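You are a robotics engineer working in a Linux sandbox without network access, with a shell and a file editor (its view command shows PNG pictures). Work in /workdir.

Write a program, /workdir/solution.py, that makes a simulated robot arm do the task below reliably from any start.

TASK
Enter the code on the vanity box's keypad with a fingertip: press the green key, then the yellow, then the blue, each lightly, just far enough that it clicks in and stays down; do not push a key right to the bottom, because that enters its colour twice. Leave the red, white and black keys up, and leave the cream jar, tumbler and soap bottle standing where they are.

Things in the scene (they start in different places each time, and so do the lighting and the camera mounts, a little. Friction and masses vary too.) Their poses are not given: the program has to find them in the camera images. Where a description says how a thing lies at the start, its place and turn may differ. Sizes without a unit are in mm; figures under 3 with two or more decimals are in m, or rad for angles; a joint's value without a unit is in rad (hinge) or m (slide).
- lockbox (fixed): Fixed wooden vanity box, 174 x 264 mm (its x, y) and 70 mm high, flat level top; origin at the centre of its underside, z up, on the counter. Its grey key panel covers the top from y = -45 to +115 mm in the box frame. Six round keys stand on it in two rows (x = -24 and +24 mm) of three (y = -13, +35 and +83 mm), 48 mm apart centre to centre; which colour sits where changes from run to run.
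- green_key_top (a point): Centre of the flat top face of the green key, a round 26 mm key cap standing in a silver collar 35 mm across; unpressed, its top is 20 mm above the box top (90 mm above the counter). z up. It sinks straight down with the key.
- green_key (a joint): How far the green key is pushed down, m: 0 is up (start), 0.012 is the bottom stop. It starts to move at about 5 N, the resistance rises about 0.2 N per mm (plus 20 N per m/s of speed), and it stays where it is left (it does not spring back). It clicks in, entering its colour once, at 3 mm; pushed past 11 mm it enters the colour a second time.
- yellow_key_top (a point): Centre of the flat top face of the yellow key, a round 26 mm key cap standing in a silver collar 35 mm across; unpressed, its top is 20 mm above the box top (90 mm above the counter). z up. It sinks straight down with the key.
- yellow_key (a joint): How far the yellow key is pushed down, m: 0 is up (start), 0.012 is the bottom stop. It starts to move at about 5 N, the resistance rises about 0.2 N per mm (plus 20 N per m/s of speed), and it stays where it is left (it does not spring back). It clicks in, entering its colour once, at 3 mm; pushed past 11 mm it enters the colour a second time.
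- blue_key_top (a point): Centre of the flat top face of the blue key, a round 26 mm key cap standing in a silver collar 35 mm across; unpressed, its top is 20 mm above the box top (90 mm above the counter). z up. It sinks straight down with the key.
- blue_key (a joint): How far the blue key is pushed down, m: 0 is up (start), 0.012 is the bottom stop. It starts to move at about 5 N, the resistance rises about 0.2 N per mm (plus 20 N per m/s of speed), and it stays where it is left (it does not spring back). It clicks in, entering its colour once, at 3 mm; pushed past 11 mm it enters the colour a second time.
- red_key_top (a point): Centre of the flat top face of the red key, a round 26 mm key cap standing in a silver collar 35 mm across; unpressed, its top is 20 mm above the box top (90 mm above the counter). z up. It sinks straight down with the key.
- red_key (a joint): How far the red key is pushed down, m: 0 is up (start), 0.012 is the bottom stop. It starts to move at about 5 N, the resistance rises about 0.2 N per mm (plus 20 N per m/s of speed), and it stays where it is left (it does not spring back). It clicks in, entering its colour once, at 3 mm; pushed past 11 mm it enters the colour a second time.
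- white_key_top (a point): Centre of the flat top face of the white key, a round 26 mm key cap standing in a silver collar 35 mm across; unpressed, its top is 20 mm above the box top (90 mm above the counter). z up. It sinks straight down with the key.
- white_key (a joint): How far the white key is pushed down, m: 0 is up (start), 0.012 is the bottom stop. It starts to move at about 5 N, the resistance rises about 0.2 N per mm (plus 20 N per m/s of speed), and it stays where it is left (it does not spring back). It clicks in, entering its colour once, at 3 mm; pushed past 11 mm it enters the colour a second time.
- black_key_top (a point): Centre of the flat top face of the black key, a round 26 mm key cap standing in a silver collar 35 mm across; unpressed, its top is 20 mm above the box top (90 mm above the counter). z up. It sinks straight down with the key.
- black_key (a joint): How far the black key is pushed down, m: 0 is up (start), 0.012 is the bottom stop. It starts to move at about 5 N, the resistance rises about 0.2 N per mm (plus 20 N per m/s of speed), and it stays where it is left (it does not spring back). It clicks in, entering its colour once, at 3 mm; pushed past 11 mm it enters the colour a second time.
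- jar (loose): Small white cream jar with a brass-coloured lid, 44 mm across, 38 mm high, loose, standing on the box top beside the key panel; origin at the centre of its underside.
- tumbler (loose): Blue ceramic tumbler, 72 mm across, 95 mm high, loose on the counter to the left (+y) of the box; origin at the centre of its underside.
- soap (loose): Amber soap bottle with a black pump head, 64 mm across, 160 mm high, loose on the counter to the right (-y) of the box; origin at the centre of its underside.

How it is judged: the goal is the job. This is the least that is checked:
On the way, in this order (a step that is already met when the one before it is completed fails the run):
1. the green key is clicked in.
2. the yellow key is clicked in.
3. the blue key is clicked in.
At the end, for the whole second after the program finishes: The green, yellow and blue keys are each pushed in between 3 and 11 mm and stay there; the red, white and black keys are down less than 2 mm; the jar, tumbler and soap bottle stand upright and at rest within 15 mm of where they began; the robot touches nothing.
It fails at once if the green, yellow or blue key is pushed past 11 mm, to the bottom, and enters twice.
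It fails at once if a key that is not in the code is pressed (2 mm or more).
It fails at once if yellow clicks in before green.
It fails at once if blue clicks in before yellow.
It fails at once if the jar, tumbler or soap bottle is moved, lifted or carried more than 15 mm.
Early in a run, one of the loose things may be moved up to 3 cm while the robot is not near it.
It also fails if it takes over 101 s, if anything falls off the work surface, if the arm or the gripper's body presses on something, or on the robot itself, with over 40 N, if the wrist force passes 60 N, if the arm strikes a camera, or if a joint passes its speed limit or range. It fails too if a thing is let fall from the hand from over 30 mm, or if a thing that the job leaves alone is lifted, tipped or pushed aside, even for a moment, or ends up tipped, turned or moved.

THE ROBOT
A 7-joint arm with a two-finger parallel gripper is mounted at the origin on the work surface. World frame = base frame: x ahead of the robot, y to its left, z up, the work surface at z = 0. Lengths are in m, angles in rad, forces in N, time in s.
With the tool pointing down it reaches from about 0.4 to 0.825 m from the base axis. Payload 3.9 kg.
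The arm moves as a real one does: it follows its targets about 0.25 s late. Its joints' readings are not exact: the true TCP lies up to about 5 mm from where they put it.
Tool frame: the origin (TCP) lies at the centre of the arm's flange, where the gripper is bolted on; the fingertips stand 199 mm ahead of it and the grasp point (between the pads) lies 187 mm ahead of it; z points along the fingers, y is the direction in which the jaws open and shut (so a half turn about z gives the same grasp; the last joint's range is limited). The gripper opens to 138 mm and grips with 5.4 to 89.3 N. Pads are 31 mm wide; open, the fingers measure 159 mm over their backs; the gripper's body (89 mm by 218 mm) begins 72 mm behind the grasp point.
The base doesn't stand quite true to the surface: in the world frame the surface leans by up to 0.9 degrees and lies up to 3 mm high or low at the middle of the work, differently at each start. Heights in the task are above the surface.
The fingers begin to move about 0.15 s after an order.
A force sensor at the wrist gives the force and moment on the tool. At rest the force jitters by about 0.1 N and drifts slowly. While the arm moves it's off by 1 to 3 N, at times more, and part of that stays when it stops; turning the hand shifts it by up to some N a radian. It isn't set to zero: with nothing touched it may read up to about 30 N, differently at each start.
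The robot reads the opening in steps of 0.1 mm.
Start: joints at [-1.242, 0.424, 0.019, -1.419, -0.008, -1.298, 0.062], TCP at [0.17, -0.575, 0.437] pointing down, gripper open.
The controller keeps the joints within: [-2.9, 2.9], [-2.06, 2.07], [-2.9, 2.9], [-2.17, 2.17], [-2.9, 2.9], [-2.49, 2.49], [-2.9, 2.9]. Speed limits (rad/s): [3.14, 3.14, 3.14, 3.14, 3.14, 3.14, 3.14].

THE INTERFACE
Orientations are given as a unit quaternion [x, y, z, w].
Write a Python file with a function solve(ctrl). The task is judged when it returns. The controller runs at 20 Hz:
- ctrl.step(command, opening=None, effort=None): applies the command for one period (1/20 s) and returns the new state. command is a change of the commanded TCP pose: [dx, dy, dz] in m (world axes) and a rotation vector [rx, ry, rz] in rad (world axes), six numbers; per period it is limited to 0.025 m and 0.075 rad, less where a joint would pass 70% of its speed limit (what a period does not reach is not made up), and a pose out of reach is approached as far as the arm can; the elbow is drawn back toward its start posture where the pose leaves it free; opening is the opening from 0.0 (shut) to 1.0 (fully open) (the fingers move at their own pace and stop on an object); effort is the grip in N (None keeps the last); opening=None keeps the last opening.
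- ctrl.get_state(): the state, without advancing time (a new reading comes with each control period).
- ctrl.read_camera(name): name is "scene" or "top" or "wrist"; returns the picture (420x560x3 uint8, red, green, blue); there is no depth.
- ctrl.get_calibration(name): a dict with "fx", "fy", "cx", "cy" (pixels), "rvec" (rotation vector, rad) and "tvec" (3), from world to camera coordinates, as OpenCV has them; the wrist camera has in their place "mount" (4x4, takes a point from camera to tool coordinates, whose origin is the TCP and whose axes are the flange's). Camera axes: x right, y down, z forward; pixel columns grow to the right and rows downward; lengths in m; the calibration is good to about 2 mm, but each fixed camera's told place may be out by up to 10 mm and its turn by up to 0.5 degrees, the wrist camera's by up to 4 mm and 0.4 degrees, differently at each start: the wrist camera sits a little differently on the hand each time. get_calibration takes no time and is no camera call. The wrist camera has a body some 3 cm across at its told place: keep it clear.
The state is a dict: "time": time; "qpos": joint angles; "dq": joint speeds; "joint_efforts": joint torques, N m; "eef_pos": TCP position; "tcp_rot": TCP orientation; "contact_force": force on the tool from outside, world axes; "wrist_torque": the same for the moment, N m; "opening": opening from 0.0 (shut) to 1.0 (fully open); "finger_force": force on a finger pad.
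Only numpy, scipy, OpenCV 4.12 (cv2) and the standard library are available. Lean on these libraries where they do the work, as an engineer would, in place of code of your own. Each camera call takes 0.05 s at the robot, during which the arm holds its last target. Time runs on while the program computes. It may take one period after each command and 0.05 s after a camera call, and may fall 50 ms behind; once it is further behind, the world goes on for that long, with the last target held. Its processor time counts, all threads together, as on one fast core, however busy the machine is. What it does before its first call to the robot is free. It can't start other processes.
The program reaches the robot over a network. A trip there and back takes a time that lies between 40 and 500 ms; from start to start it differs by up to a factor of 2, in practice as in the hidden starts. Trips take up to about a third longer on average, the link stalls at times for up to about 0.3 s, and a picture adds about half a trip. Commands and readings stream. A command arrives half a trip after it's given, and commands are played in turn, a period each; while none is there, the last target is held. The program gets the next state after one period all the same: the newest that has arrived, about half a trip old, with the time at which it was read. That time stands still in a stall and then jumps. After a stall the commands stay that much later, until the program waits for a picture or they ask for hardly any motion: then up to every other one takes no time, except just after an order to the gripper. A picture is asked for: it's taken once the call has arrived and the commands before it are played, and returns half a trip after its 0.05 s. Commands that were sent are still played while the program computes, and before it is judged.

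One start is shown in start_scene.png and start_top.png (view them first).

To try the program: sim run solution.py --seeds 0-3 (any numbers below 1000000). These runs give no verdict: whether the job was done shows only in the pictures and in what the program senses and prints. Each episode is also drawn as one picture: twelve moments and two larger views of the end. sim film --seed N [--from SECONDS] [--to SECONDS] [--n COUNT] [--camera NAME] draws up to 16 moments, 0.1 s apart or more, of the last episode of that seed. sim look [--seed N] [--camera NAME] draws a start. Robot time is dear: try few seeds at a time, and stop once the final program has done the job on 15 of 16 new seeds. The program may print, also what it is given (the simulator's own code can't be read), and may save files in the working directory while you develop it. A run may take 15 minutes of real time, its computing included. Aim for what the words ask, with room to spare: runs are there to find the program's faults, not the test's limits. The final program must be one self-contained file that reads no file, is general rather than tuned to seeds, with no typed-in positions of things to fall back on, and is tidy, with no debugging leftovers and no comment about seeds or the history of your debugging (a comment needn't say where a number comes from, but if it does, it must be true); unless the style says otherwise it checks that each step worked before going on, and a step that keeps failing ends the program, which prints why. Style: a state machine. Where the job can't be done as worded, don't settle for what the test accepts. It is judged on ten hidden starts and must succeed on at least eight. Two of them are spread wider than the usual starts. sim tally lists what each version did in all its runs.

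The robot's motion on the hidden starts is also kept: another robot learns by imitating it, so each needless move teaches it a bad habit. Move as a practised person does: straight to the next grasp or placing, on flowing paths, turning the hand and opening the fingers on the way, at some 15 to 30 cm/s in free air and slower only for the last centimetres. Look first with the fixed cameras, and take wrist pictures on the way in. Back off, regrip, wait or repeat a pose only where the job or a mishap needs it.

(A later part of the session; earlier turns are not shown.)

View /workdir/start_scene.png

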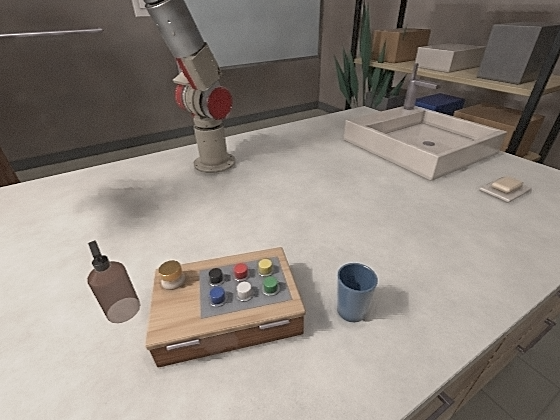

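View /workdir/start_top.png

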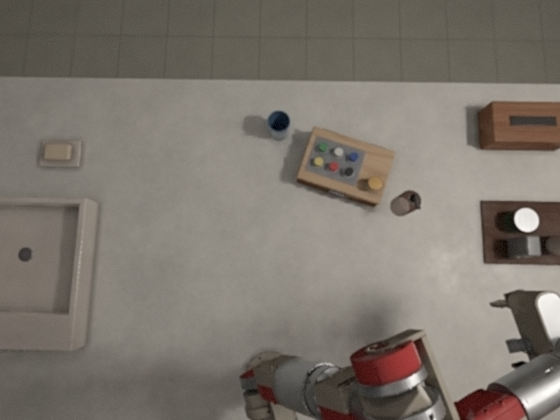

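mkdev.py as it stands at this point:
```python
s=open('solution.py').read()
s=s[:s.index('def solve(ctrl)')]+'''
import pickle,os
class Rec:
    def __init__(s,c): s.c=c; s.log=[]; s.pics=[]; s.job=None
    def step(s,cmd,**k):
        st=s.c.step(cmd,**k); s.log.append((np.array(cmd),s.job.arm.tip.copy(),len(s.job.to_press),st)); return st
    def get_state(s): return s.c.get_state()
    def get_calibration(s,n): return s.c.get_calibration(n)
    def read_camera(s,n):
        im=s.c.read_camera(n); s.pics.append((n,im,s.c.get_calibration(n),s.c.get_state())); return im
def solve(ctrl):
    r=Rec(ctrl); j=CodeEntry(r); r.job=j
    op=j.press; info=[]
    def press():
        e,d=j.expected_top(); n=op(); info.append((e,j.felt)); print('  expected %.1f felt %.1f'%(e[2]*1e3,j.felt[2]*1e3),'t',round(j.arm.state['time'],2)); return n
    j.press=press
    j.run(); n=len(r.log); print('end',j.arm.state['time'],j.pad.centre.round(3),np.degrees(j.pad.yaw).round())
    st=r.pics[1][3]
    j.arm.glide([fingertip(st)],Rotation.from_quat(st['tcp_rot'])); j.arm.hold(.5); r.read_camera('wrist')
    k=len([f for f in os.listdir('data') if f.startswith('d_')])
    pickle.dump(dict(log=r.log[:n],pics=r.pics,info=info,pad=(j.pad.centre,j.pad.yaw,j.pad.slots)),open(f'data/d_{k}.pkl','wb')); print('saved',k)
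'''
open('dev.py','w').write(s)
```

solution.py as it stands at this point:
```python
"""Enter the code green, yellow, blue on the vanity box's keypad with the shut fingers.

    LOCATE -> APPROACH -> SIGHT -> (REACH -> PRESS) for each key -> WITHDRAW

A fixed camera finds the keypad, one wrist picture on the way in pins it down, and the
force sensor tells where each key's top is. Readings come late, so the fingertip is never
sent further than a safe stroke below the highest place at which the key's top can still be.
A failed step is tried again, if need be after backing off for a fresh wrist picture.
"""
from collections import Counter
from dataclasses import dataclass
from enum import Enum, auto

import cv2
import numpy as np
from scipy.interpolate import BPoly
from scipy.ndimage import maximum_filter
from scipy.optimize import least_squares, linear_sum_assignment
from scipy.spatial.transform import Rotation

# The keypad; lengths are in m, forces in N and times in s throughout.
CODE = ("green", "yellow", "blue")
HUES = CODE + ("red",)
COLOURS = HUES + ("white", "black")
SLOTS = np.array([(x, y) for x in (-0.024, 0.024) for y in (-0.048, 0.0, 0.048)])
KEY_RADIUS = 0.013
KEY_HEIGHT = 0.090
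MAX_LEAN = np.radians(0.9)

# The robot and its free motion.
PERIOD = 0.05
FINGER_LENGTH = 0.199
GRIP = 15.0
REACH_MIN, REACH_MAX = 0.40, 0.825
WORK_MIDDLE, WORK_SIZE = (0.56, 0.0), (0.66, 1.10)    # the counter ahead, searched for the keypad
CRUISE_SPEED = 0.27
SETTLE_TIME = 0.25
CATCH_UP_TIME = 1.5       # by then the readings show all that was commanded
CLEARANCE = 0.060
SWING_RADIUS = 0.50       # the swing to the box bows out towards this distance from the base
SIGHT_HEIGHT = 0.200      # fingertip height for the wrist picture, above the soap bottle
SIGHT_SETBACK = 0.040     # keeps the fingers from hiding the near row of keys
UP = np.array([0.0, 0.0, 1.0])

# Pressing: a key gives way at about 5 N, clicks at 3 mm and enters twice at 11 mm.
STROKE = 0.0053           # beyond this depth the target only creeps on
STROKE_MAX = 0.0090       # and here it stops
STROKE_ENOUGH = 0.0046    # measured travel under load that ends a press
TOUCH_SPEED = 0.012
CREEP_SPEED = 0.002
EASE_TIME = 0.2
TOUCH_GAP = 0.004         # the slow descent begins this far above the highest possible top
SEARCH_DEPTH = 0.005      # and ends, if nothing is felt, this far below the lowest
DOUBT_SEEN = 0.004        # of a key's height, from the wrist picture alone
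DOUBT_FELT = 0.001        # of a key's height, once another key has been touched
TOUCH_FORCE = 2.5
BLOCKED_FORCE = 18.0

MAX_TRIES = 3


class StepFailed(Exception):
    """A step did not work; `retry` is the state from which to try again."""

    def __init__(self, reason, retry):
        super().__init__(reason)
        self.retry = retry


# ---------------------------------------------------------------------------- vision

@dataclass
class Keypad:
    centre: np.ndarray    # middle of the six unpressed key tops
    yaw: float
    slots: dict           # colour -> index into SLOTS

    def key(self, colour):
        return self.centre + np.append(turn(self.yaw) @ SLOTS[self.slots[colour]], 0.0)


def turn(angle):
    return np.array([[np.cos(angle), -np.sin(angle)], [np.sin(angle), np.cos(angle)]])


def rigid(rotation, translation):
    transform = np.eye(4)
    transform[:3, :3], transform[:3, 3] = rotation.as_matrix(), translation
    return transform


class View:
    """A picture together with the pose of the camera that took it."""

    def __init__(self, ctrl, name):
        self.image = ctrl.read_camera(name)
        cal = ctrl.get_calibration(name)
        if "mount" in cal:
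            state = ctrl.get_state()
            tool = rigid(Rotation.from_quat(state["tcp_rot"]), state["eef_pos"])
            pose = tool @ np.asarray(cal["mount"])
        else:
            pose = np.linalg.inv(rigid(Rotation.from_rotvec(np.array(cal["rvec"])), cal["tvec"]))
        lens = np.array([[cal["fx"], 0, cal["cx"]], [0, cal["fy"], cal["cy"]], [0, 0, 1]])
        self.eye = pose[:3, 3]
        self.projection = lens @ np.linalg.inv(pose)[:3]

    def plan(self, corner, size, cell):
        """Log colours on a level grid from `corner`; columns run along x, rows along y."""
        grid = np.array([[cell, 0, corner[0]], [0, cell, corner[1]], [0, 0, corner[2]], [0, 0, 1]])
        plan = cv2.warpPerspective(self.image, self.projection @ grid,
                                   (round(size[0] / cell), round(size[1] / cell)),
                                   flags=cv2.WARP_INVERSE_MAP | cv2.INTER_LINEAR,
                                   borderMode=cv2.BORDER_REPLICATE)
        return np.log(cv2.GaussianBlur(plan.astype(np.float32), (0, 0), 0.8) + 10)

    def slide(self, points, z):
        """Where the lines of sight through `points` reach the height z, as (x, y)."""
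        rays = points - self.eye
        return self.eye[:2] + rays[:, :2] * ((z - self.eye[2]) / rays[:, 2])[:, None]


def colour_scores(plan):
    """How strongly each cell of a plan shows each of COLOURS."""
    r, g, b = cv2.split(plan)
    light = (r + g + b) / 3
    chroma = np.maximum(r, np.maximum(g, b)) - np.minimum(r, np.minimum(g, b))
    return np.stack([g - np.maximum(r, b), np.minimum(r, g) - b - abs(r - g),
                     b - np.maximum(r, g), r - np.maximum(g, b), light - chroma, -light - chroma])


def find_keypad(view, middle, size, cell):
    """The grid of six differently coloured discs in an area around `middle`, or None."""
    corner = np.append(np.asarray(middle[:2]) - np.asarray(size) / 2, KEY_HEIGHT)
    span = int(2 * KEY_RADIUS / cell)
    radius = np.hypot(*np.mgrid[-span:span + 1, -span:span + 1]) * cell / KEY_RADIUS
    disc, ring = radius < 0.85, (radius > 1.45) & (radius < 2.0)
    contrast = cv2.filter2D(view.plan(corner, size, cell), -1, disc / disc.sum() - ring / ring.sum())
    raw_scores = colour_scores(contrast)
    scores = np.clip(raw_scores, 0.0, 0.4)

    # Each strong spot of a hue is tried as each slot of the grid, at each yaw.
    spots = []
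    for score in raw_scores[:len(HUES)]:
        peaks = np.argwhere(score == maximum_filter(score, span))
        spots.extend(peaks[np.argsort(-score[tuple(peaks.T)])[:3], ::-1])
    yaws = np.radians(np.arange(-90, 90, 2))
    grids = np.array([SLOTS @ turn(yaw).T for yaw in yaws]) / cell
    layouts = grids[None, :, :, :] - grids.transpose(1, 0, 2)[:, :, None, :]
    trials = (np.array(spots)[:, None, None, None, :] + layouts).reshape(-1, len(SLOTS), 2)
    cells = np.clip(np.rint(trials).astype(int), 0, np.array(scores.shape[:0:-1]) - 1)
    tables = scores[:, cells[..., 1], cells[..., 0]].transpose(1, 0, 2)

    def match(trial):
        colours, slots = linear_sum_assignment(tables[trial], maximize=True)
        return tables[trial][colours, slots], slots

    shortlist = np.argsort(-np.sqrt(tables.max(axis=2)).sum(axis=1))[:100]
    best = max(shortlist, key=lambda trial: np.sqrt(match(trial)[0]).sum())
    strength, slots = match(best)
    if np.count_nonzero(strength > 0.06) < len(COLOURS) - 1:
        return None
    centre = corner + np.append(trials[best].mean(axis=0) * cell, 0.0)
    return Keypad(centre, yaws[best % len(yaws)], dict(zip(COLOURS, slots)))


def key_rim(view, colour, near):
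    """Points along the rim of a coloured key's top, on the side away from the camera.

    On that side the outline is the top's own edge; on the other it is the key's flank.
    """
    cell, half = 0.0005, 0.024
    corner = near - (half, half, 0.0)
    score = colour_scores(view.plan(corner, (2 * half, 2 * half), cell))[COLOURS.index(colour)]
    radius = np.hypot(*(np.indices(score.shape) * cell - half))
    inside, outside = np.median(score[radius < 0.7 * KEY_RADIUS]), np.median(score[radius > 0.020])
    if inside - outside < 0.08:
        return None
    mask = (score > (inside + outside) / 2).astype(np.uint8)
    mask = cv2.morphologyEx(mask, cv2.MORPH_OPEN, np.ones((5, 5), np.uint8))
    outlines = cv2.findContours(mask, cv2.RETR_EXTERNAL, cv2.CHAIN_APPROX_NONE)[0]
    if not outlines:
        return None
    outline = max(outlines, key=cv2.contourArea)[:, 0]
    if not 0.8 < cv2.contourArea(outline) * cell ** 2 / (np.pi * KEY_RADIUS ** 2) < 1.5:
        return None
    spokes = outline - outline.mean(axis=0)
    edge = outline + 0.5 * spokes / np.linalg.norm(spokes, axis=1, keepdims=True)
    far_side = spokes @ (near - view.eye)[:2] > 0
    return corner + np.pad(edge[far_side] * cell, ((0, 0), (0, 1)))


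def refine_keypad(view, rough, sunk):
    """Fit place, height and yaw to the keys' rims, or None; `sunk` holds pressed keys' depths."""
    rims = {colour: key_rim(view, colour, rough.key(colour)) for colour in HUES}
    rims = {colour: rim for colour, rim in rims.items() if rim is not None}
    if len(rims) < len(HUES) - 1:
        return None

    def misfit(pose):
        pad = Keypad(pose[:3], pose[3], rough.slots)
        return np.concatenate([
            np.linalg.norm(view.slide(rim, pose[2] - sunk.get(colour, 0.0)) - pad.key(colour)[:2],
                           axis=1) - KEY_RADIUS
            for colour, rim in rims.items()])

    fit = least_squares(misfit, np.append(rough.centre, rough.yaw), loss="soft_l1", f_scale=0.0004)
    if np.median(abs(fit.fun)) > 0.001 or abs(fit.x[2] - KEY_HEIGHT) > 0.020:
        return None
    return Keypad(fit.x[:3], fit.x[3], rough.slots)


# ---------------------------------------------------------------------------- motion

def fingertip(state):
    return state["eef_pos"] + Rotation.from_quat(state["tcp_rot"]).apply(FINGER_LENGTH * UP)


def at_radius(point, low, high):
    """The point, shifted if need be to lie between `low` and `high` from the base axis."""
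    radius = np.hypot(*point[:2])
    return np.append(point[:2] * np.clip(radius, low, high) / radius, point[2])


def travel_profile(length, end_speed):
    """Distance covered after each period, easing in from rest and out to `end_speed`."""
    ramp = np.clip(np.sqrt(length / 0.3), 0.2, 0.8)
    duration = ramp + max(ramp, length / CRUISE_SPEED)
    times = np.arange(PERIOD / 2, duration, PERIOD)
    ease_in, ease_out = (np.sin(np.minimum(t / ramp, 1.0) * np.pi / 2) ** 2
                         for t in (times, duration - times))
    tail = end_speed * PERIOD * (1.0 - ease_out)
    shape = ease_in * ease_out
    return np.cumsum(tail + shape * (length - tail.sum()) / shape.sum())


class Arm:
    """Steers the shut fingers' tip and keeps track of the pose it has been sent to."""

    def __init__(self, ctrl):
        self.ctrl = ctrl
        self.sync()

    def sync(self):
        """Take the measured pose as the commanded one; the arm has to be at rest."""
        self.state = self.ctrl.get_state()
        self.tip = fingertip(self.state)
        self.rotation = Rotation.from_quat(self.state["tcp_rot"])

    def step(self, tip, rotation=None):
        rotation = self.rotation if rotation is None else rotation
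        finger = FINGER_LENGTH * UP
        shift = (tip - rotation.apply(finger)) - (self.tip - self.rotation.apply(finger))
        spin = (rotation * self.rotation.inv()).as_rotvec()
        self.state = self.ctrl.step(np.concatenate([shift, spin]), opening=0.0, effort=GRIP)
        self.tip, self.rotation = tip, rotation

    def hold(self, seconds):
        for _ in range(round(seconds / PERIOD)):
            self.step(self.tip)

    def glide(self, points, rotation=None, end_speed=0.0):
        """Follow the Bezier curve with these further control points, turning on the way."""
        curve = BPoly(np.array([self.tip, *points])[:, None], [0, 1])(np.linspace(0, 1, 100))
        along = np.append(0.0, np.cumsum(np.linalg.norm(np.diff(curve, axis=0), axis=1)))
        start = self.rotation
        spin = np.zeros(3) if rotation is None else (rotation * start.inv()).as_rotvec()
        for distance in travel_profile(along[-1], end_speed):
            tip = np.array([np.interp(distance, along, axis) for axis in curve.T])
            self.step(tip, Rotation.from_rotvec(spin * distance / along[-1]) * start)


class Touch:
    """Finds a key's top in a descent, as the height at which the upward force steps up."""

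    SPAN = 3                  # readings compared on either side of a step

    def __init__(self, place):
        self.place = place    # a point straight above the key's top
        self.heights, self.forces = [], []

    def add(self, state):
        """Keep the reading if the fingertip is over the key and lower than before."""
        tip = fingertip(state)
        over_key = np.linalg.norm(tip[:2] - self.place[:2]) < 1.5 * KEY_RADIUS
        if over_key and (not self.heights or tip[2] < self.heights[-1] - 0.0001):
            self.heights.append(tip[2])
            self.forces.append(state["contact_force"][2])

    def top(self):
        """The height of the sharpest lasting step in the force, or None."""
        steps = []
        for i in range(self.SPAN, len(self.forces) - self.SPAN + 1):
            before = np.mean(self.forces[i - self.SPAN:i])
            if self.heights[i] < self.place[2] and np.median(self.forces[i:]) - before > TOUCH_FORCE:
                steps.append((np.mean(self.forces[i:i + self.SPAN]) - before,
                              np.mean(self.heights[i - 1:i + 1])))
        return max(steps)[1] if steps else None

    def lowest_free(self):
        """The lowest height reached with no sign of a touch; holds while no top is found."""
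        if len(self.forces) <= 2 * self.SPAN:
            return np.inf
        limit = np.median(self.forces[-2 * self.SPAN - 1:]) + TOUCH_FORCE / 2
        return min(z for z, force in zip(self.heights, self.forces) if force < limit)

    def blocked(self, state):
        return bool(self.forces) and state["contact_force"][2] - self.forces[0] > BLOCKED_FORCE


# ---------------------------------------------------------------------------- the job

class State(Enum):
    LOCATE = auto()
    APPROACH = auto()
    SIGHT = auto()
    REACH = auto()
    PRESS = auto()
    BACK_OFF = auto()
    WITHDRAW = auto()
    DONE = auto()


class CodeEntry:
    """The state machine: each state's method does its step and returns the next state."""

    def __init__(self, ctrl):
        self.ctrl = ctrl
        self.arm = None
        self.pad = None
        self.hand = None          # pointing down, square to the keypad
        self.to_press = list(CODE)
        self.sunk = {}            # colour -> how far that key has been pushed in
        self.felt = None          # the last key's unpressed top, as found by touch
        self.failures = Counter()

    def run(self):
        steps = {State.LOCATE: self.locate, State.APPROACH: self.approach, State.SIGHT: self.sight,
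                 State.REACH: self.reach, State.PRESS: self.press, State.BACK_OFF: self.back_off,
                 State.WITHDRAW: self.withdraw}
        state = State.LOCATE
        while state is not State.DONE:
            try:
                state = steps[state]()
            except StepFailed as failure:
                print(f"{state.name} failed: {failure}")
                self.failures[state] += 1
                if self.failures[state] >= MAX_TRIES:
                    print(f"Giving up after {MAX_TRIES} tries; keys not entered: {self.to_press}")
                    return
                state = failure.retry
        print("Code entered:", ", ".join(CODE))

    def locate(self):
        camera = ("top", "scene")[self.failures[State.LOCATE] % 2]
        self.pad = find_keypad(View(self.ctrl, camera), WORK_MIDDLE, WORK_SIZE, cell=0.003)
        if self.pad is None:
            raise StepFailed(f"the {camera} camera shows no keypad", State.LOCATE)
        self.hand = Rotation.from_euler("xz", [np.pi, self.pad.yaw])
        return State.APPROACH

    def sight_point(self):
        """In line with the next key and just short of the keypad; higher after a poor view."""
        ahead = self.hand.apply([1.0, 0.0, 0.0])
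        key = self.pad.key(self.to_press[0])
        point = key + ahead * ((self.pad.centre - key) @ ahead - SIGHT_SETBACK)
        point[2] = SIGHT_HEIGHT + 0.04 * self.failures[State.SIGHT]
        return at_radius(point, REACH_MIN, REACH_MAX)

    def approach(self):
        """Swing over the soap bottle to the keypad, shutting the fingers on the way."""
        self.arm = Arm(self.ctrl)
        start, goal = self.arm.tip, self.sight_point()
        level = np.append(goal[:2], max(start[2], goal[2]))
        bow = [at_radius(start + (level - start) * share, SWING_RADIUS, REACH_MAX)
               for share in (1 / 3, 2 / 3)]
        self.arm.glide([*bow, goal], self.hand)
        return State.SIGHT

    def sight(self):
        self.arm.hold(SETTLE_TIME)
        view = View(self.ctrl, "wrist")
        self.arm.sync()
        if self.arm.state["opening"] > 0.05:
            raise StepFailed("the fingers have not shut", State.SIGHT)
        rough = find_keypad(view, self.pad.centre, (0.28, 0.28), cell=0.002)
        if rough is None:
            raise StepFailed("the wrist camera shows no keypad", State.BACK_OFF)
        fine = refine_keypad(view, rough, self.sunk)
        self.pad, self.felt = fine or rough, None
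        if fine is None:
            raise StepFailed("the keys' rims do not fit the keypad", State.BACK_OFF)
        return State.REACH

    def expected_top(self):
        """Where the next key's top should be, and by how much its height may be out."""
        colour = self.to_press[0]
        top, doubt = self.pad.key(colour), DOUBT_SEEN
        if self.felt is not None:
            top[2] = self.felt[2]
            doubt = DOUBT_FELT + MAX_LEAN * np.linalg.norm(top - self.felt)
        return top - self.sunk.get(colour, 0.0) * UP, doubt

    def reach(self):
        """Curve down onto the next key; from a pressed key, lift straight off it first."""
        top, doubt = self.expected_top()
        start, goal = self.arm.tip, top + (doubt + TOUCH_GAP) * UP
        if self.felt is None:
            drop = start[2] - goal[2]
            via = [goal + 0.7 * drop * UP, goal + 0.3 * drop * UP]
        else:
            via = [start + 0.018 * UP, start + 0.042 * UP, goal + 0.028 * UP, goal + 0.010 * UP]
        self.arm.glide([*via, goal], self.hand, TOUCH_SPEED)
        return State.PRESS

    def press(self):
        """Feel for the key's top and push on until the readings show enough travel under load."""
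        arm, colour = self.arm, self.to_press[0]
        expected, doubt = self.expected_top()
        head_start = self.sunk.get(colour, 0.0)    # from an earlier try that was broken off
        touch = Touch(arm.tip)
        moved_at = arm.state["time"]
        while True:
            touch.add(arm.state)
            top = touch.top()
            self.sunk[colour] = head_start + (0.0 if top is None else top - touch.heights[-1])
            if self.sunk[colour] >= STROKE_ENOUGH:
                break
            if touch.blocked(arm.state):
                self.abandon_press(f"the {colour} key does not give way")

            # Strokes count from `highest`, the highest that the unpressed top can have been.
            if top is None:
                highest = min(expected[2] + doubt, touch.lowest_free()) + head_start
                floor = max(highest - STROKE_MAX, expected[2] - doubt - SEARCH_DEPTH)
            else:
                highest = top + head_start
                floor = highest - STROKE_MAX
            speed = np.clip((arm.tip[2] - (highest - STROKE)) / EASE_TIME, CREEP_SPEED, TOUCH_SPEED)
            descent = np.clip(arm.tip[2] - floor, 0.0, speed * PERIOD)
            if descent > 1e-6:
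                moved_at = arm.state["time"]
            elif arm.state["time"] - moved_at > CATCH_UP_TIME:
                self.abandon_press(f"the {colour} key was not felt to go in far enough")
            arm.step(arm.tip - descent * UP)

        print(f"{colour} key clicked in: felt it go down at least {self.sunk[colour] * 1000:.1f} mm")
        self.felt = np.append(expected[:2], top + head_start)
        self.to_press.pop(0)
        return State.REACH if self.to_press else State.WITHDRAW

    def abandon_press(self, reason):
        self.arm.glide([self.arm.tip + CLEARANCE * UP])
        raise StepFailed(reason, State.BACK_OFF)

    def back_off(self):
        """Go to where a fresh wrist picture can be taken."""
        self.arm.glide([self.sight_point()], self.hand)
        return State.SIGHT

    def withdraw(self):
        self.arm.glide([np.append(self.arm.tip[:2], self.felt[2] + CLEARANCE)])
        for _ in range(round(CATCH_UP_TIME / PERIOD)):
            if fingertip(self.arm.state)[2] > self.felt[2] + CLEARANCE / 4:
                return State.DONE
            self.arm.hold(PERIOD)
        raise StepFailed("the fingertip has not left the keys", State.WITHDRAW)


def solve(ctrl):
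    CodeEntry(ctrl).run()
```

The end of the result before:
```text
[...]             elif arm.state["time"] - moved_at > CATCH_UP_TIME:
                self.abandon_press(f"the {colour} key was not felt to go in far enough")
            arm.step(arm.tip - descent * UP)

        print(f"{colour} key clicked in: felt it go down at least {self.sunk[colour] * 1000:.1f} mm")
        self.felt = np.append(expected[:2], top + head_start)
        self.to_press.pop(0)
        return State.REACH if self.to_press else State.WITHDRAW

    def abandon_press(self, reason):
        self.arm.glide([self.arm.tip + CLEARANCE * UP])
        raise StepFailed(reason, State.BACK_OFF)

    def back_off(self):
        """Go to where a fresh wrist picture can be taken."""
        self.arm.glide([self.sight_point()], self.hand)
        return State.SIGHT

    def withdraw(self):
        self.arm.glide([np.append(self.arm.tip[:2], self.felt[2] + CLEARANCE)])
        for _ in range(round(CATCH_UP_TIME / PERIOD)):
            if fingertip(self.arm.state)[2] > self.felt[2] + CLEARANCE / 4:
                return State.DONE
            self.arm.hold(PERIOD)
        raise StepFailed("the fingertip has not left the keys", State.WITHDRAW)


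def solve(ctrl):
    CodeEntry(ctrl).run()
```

```bash
cd /workdir; python3 - <<'E'
s=open('solution.py').read()
a=s.index('    def press(self):'); b=s.index('def solve(ctrl)')
s=s[:a]+'''    def press(self):
        """Feel for the key's top and push on until the readings show enough travel under load."""
        arm, colour = self.arm, self.to_press[0]
        expected, doubt = self.expected_top()
        head_start = self.sunk.get(colour, 0.0)    # from an earlier try that was broken off
        touch = Touch(arm.tip)
        moved_at = arm.state["time"]
        while True:
            touch.add(arm.state)
            top = touch.top()
            if top is not None and head_start + top - touch.heights[-1] >= STROKE_ENOUGH:
                break
            if touch.blocked(arm.state):
                self.abandon_press(touch, f"the {colour} key does not give way")

            # Strokes count from `highest`, the highest that the unpressed top can have been.
            if top is None:
                highest = min(expected[2] + doubt, touch.lowest_free()) + head_start
                floor = max(highest - STROKE_MAX, expected[2] - doubt - SEARCH_DEPTH)
            else:
                highest = top + head_start
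                floor = highest - STROKE_MAX
            speed = np.clip((arm.tip[2] - (highest - STROKE)) / EASE_TIME, CREEP_SPEED, TOUCH_SPEED)
            descent = np.clip(arm.tip[2] - floor, 0.0, speed * PERIOD)
            if descent > 1e-6:
                moved_at = arm.state["time"]
            elif arm.state["time"] - moved_at > CATCH_UP_TIME:
                self.abandon_press(touch, f"the {colour} key was not felt to go in far enough")
            arm.step(arm.tip - descent * UP)

        self.sunk[colour] = head_start + top - touch.heights[-1]
        print(f"{colour} key clicked in: felt it go down at least {self.sunk[colour] * 1000:.1f} mm")
        self.felt = np.append(expected[:2], top + head_start)
        self.to_press.pop(0)
        return State.REACH if self.to_press else State.WITHDRAW

    def abandon_press(self, touch, reason):
        """Lift off and note how far the key went, counting the commands still on their way."""
        colour = self.to_press[0]
        self.arm.lift_off(touch.add)
        top = touch.top()
        if top is not None:
            self.sunk[colour] = self.sunk.get(colour, 0.0) + top - touch.heights[-1]
        raise StepFailed(reason, State.BACK_OFF)

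    def back_off(self):
        """Go to where a fresh wrist picture can be taken."""
        self.arm.glide([self.sight_point()], self.hand)
        return State.SIGHT

    def withdraw(self):
        if not self.arm.lift_off():
            raise StepFailed("the fingertip has not left the keys", State.WITHDRAW)
        return State.DONE


'''+s[b:]
s=s.replace('''    def glide(self, points, rotation=None, end_speed=0.0):''','''    def lift_off(self, watch=lambda state: None):
        """Rise straight up, showing `watch` each reading; true once the readings confirm it."""
        start = self.tip
        rises = travel_profile(CLEARANCE, 0.0)
        for i in range(len(rises) + round(CATCH_UP_TIME / PERIOD)):
            self.step(start + rises[min(i, len(rises) - 1)] * UP)
            watch(self.state)
            if i >= len(rises) - 1 and fingertip(self.state)[2] > start[2] + CLEARANCE / 3:
                return True
        return False

    def glide(self, points, rotation=None, end_speed=0.0):''')
open('solution.py','w').write(s)
E
python3 mkdev.py; python3 - <<'E'
s=open('dev.py').read()
s=s.replace("    op=j.press;","""    shots=[]
    ob=Touch.blocked
    def blocked(t,st):
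        top=t.top()
        if len(j.to_press)==2 and not shots and top is not None and top-t.heights[-1]>.001: shots.append(1); return True
        return ob(t,st)
    Touch.blocked=blocked
    op=j.press;""")
open('fault.py','w').write(s)
E
sim run fault.py --seeds 104; python3 ana.py 8
```

```text
seed 104: ran (29.47 s, 0.05 s of it while the program computed)
  peaks (forces smoothed over 0.04 s; joint_speed as a share of its limit): {'wrist_N': 6.51, 'joint_speed': 0.16}
  printed:
    green key clicked in: felt it go down at least 4.7 mm
      expected 87.7 felt 89.9 t 8.83
    PRESS failed: the yellow key does not give way
    yellow key clicked in: felt it go down at least 4.7 mm
      expected 88.7 felt 90.1 t 20.18
    blue key clicked in: felt it go down at least 4.6 mm
      expected 90.1 felt 89.8 t 24.27
    Code entered: green, yellow, blue
    end 25.425 [0.564 0.1   0.091] -15.0
    saved 8
seed 104 drawn, picture: /workdir/pics/film_12_104.png
1 run
8 seen depth, off-axis {'ecc': (0.98, 0), 'green': (7.3, 6), 'yellow': (6.1, 54), 'blue': (5.3, 40)}
 reading depth, lateral [(6.8, 6.8), (5.9, 8.9), (5.9, 4.9)] q4 -1.83 q6 -1.29 q7 0.06 0.64 rmin 0.461
```

```bash
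cd /workdir; sim run solution.py --seeds 200-203; sim run solution.py --seeds 204-207
```

```text
seed 200: ran (19.17 s)
  peaks (forces smoothed over 0.04 s; joint_speed as a share of its limit): {'wrist_N': 8.03, 'joint_speed': 0.16}
  printed:
    green key clicked in: felt it go down at least 5.0 mm
    yellow key clicked in: felt it go down at least 4.8 mm
    blue key clicked in: felt it go down at least 4.7 mm
    Code entered: green, yellow, blue
seed 201: ran (20.18 s)
  peaks (forces smoothed over 0.04 s; joint_speed as a share of its limit): {'wrist_N': 6.42, 'joint_speed': 0.15}
  printed:
    green key clicked in: felt it go down at least 5.2 mm
    yellow key clicked in: felt it go down at least 4.8 mm
    blue key clicked in: felt it go down at least 4.7 mm
    Code entered: green, yellow, blue
seed 202: ran (18.56 s)
  peaks (forces smoothed over 0.04 s; joint_speed as a share of its limit): {'wrist_N': 6.88, 'joint_speed': 0.17}
  printed:
    green key clicked in: felt it go down at least 4.7 mm
    yellow key clicked in: felt it go down at least 4.6 mm
    blue key clicked in: felt it go down at least 4.7 mm
    Code entered: green, yellow, blue
seed 203: ran (19.51 s)
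  peaks (forces smoothed over 0.04 s; joint_speed as a share of its limit): {'wrist_N': 6.7, 'joint_speed': 0.15}
  printed:
    green key clicked in: felt it go down at least 4.8 mm
    yellow key clicked in: felt it go down at least 4.6 mm
    blue key clicked in: felt it go down at least 4.7 mm
    Code entered: green, yellow, blue
seed 200 drawn, picture: /workdir/pics/film_16_200.png
seed 201 drawn, picture: /workdir/pics/film_16_201.png
seed 202 drawn, picture: /workdir/pics/film_16_202.png
seed 203 drawn, picture: /workdir/pics/film_16_203.png
4 run
seed 204: ran (19.99 s)
  peaks (forces smoothed over 0.04 s; joint_speed as a share of its limit): {'wrist_N': 7.54, 'joint_speed': 0.15}
  printed:
    green key clicked in: felt it go down at least 4.7 mm
    yellow key clicked in: felt it go down at least 4.6 mm
    blue key clicked in: felt it go down at least 4.7 mm
    Code entered: green, yellow, blue
seed 205: ran (20.52 s)
  peaks (forces smoothed over 0.04 s; joint_speed as a share of its limit): {'wrist_N': 7.16, 'joint_speed': 0.17}
  printed:
    green key clicked in: felt it go down at least 4.6 mm
    yellow key clicked in: felt it go down at least 4.7 mm
    blue key clicked in: felt it go down at least 4.8 mm
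    Code entered: green, yellow, blue
seed 206: ran (18.68 s, 0.05 s of it while the program computed)
  peaks (forces smoothed over 0.04 s; joint_speed as a share of its limit): {'wrist_N': 8.38, 'joint_speed': 0.18}
  printed:
    green key clicked in: felt it go down at least 4.7 mm
    yellow key clicked in: felt it go down at least 4.6 mm
    blue key clicked in: felt it go down at least 4.7 mm
    Code entered: green, yellow, blue
seed 207: ran (19.65 s)
  peaks (forces smoothed over 0.04 s; joint_speed as a share of its limit): {'wrist_N': 6.36, 'joint_speed': 0.15}
  printed:
    green key clicked in: felt it go down at least 4.7 mm
    yellow key clicked in: felt it go down at least 4.7 mm
    blue key clicked in: felt it go down at least 4.8 mm
    Code entered: green, yellow, blue
seed 204 drawn, picture: /workdir/pics/film_20_204.png
seed 205 drawn, picture: /workdir/pics/film_20_205.png
seed 206 drawn, picture: /workdir/pics/film_20_206.png
seed 207 drawn, picture: /workdir/pics/film_20_207.png
4 run
```

View /workdir/pics/film_16_200.png

```bash
cd /workdir; sim film --seed 206 --from 5 --to 18 --n 16 --camera wrist
```

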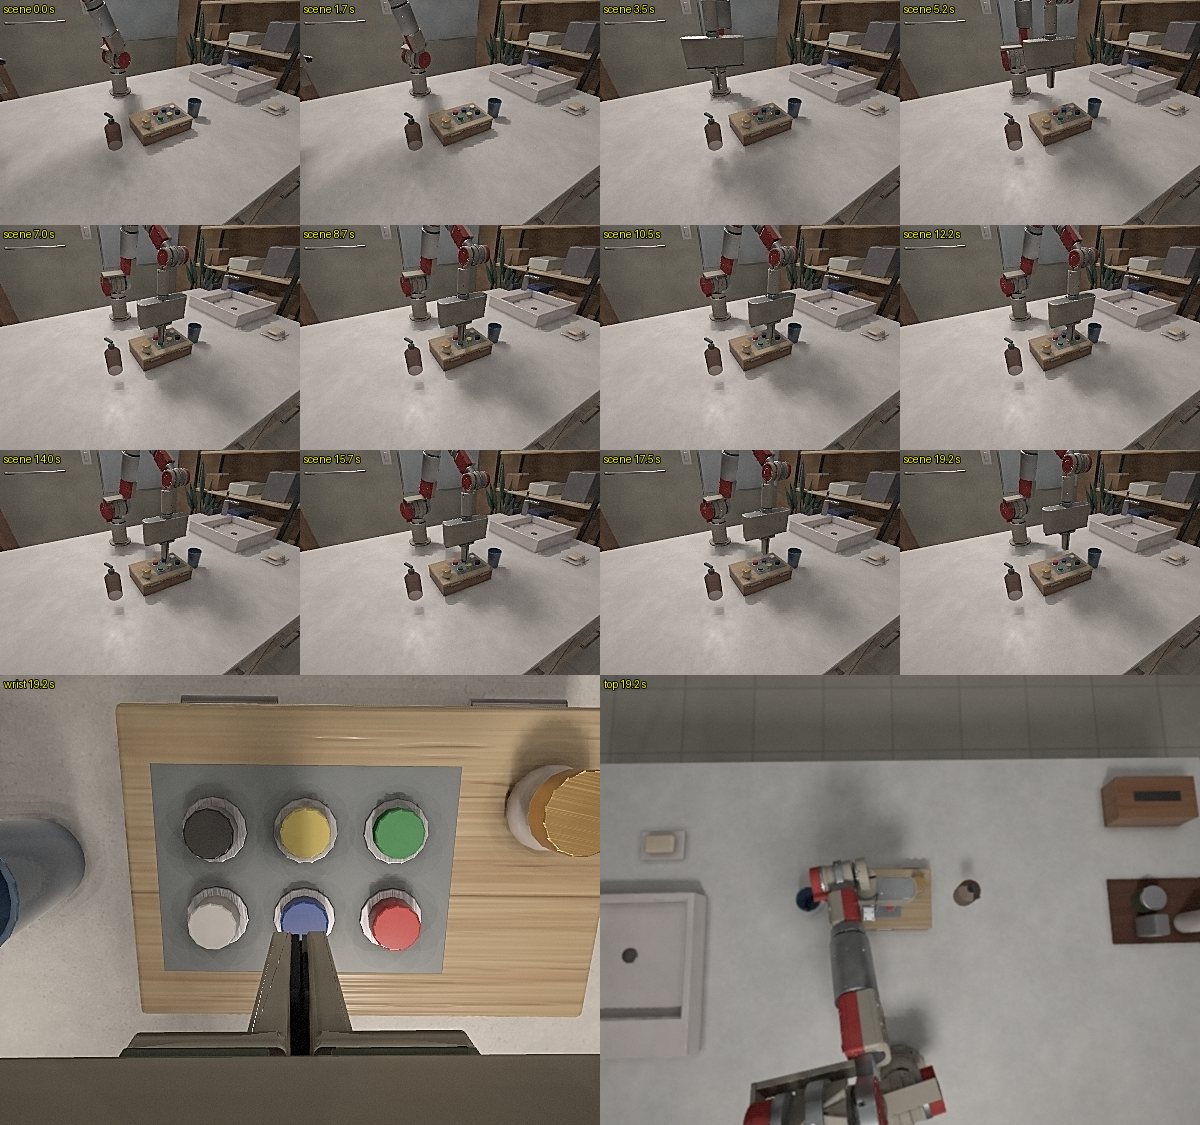

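```text
picture: /workdir/pics/part_0_206.png
```

View /workdir/pics/part_0_206.png

```bash
cd /workdir; sim run solution.py --seeds 208-211; sim run solution.py --seeds 212-215; sim tally
python3 - <<'E'
import cv2,glob,numpy as np
ims=[]
for s in range(200,216):
    im=cv2.imread(glob.glob(f'pics/film_*_{s}.png')[0])[675:1125,:600]; ims.append(cv2.resize(im,(500,375),interpolation=cv2.INTER_AREA)); cv2.putText(ims[-1],str(s),(10,365),0,.7,(0,255,255),2)
cv2.imwrite('pics/ends.png',np.vstack([np.hstack(ims[i*4:i*4+4]) for i in range(4)]))
E
```

View /workdir/pics/ends.png

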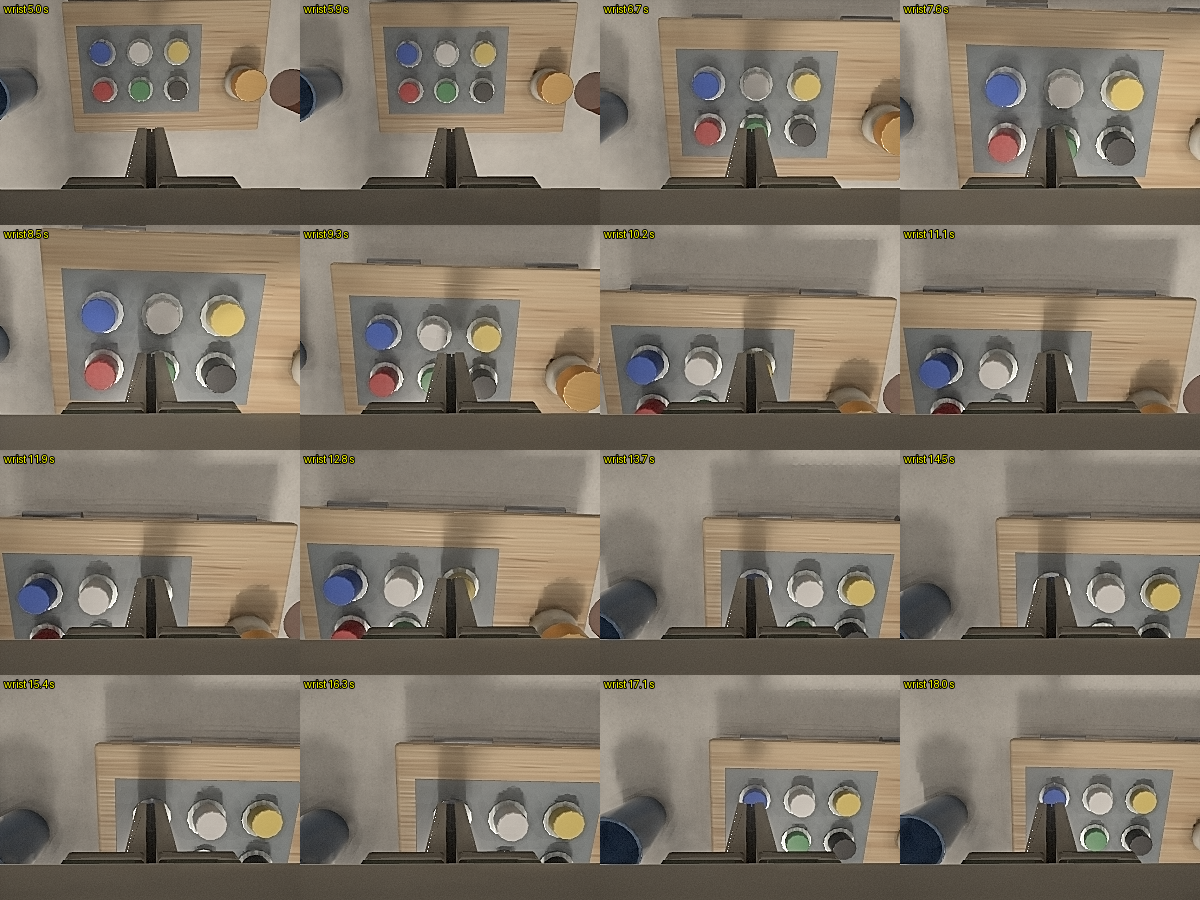

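```text
seed 208: ran (19.23 s)
  peaks (forces smoothed over 0.04 s; joint_speed as a share of its limit): {'wrist_N': 6.73, 'joint_speed': 0.16}
  printed:
    green key clicked in: felt it go down at least 4.6 mm
    yellow key clicked in: felt it go down at least 4.7 mm
    blue key clicked in: felt it go down at least 4.7 mm
    Code entered: green, yellow, blue
seed 209: ran (19.87 s)
  peaks (forces smoothed over 0.04 s; joint_speed as a share of its limit): {'wrist_N': 6.35, 'joint_speed': 0.15}
  printed:
    green key clicked in: felt it go down at least 4.6 mm
    yellow key clicked in: felt it go down at least 4.8 mm
    blue key clicked in: felt it go down at least 4.8 mm
    Code entered: green, yellow, blue
seed 210: ran (18.37 s)
  peaks (forces smoothed over 0.04 s; joint_speed as a share of its limit): {'wrist_N': 6.62, 'joint_speed': 0.15}
  printed:
    green key clicked in: felt it go down at least 4.6 mm
    yellow key clicked in: felt it go down at least 4.6 mm
    blue key clicked in: felt it go down at least 4.6 mm
    Code entered: green, yellow, blue
seed 211: ran (20.54 s, 0.05 s of it while the program computed)
  peaks (forces smoothed over 0.04 s; joint_speed as a share of its limit): {'wrist_N': 6.39, 'joint_speed': 0.15}
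  printed:
    green key clicked in: felt it go down at least 4.6 mm
    yellow key clicked in: felt it go down at least 4.7 mm
    blue key clicked in: felt it go down at least 4.7 mm
    Code entered: green, yellow, blue
seed 208 drawn, picture: /workdir/pics/film_24_208.png
seed 209 drawn, picture: /workdir/pics/film_24_209.png
seed 210 drawn, picture: /workdir/pics/film_24_210.png
seed 211 drawn, picture: /workdir/pics/film_24_211.png
4 run
seed 212: ran (16.69 s)
  peaks (forces smoothed over 0.04 s; joint_speed as a share of its limit): {'wrist_N': 6.8, 'joint_speed': 0.15}
  printed:
    green key clicked in: felt it go down at least 4.7 mm
    yellow key clicked in: felt it go down at least 4.6 mm
    blue key clicked in: felt it go down at least 4.7 mm
    Code entered: green, yellow, blue
seed 213: ran (19.54 s)
  peaks (forces smoothed over 0.04 s; joint_speed as a share of its limit): {'wrist_N': 7.38, 'joint_speed': 0.15}
  printed:
    green key clicked in: felt it go down at least 4.7 mm
    yellow key clicked in: felt it go down at least 4.6 mm
    blue key clicked in: felt it go down at least 4.6 mm
    Code entered: green, yellow, blue
seed 214: ran (19.15 s, 0.05 s of it while the program computed)
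  peaks (forces smoothed over 0.04 s; joint_speed as a share of its limit): {'wrist_N': 7.95, 'joint_speed': 0.15}
  printed:
    green key clicked in: felt it go down at least 5.1 mm
    yellow key clicked in: felt it go down at least 4.6 mm
    blue key clicked in: felt it go down at least 4.7 mm
    Code entered: green, yellow, blue
seed 215: ran (19.58 s)
  peaks (forces smoothed over 0.04 s; joint_speed as a share of its limit): {'wrist_N': 6.23, 'joint_speed': 0.16}
  printed:
    green key clicked in: felt it go down at least 4.7 mm
    yellow key clicked in: felt it go down at least 4.7 mm
    blue key clicked in: felt it go down at least 4.7 mm
    Code entered: green, yellow, blue
seed 212 drawn, picture: /workdir/pics/film_28_212.png
seed 213 drawn, picture: /workdir/pics/film_28_213.png
seed 214 drawn, picture: /workdir/pics/film_28_214.png
seed 215 drawn, picture: /workdir/pics/film_28_215.png
4 run
version 1, probe0.py: 2 runs, on seeds 0-1; peak wrist force 3 N, highest fall 0 mm, largest shift of a thing to be left alone 0 mm
version 2, probe1.py: 1 runs, on seeds 0; peak wrist force 5 N, highest fall 0 mm, largest shift of a thing to be left alone 0 mm
version 3, dev.py: 3 runs, on seeds 6,41,61; peak wrist force 7 N, highest fall 0 mm, largest shift of a thing to be left alone 0 mm
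version 4, dev.py: 4 runs, on seeds 100-103; peak wrist force 8 N, highest fall 0 mm, largest shift of a thing to be left alone 0 mm
version 5, fault.py: 1 runs, on seeds 104; peak wrist force 7 N, highest fall 0 mm, largest shift of a thing to be left alone 0 mm
version 6, fault.py: 1 runs, on seeds 104; peak wrist force 6 N, highest fall 0 mm, largest shift of a thing to be left alone 0 mm
version 7, solution.py as it stands: 16 runs, on seeds 200-215; peak wrist force 8 N, highest fall 0 mm, largest shift of a thing to be left alone 0 mm
```

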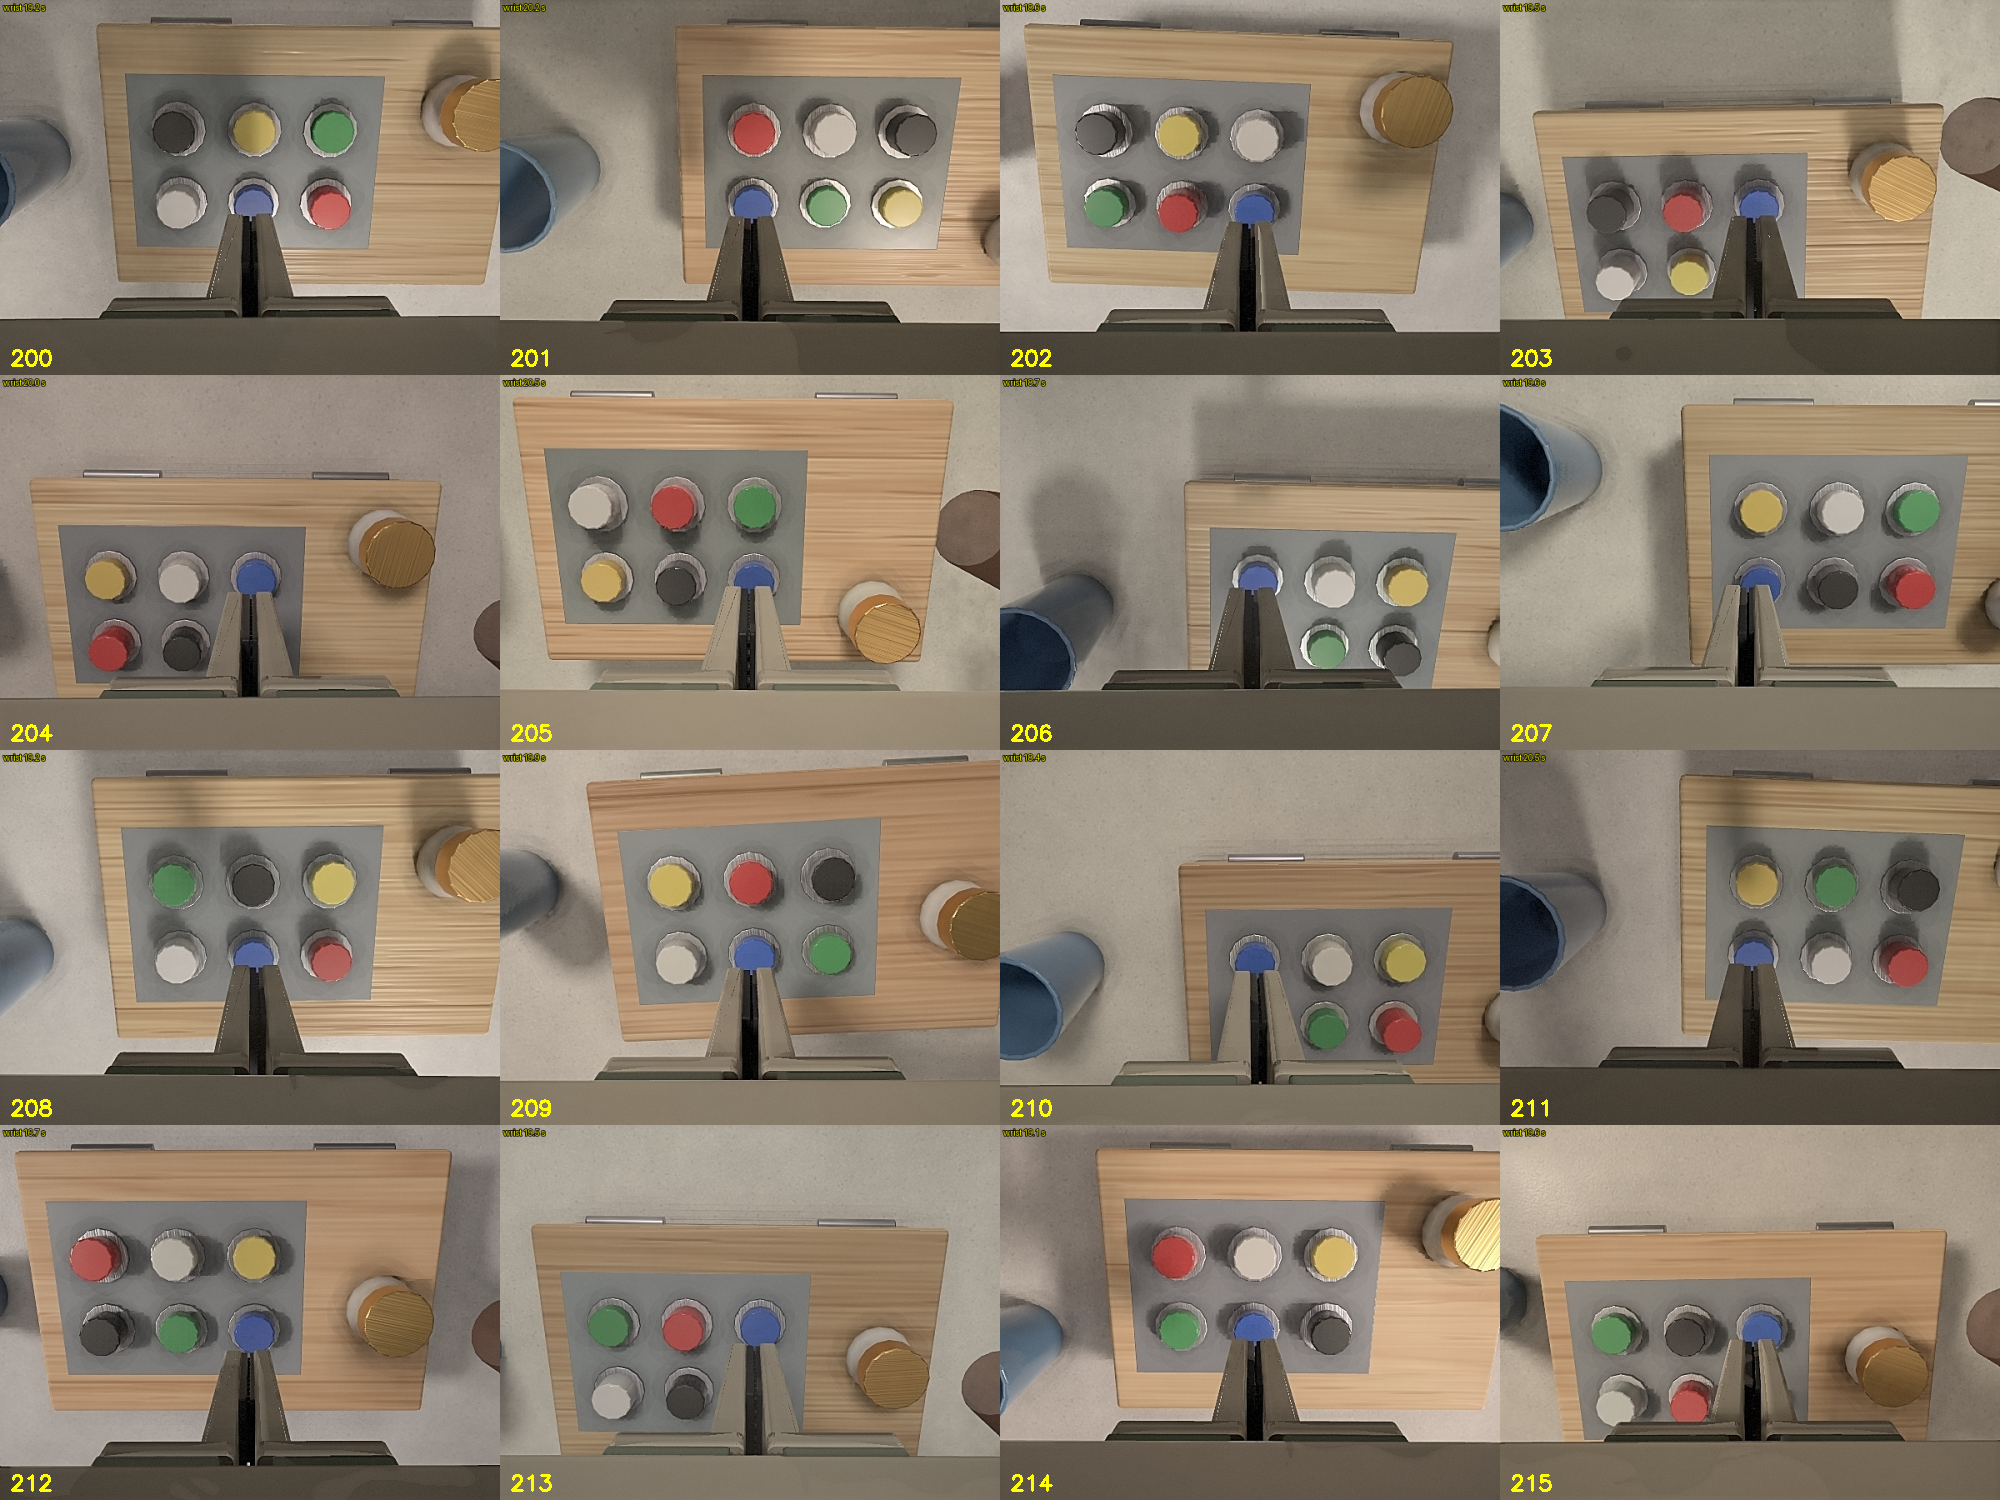

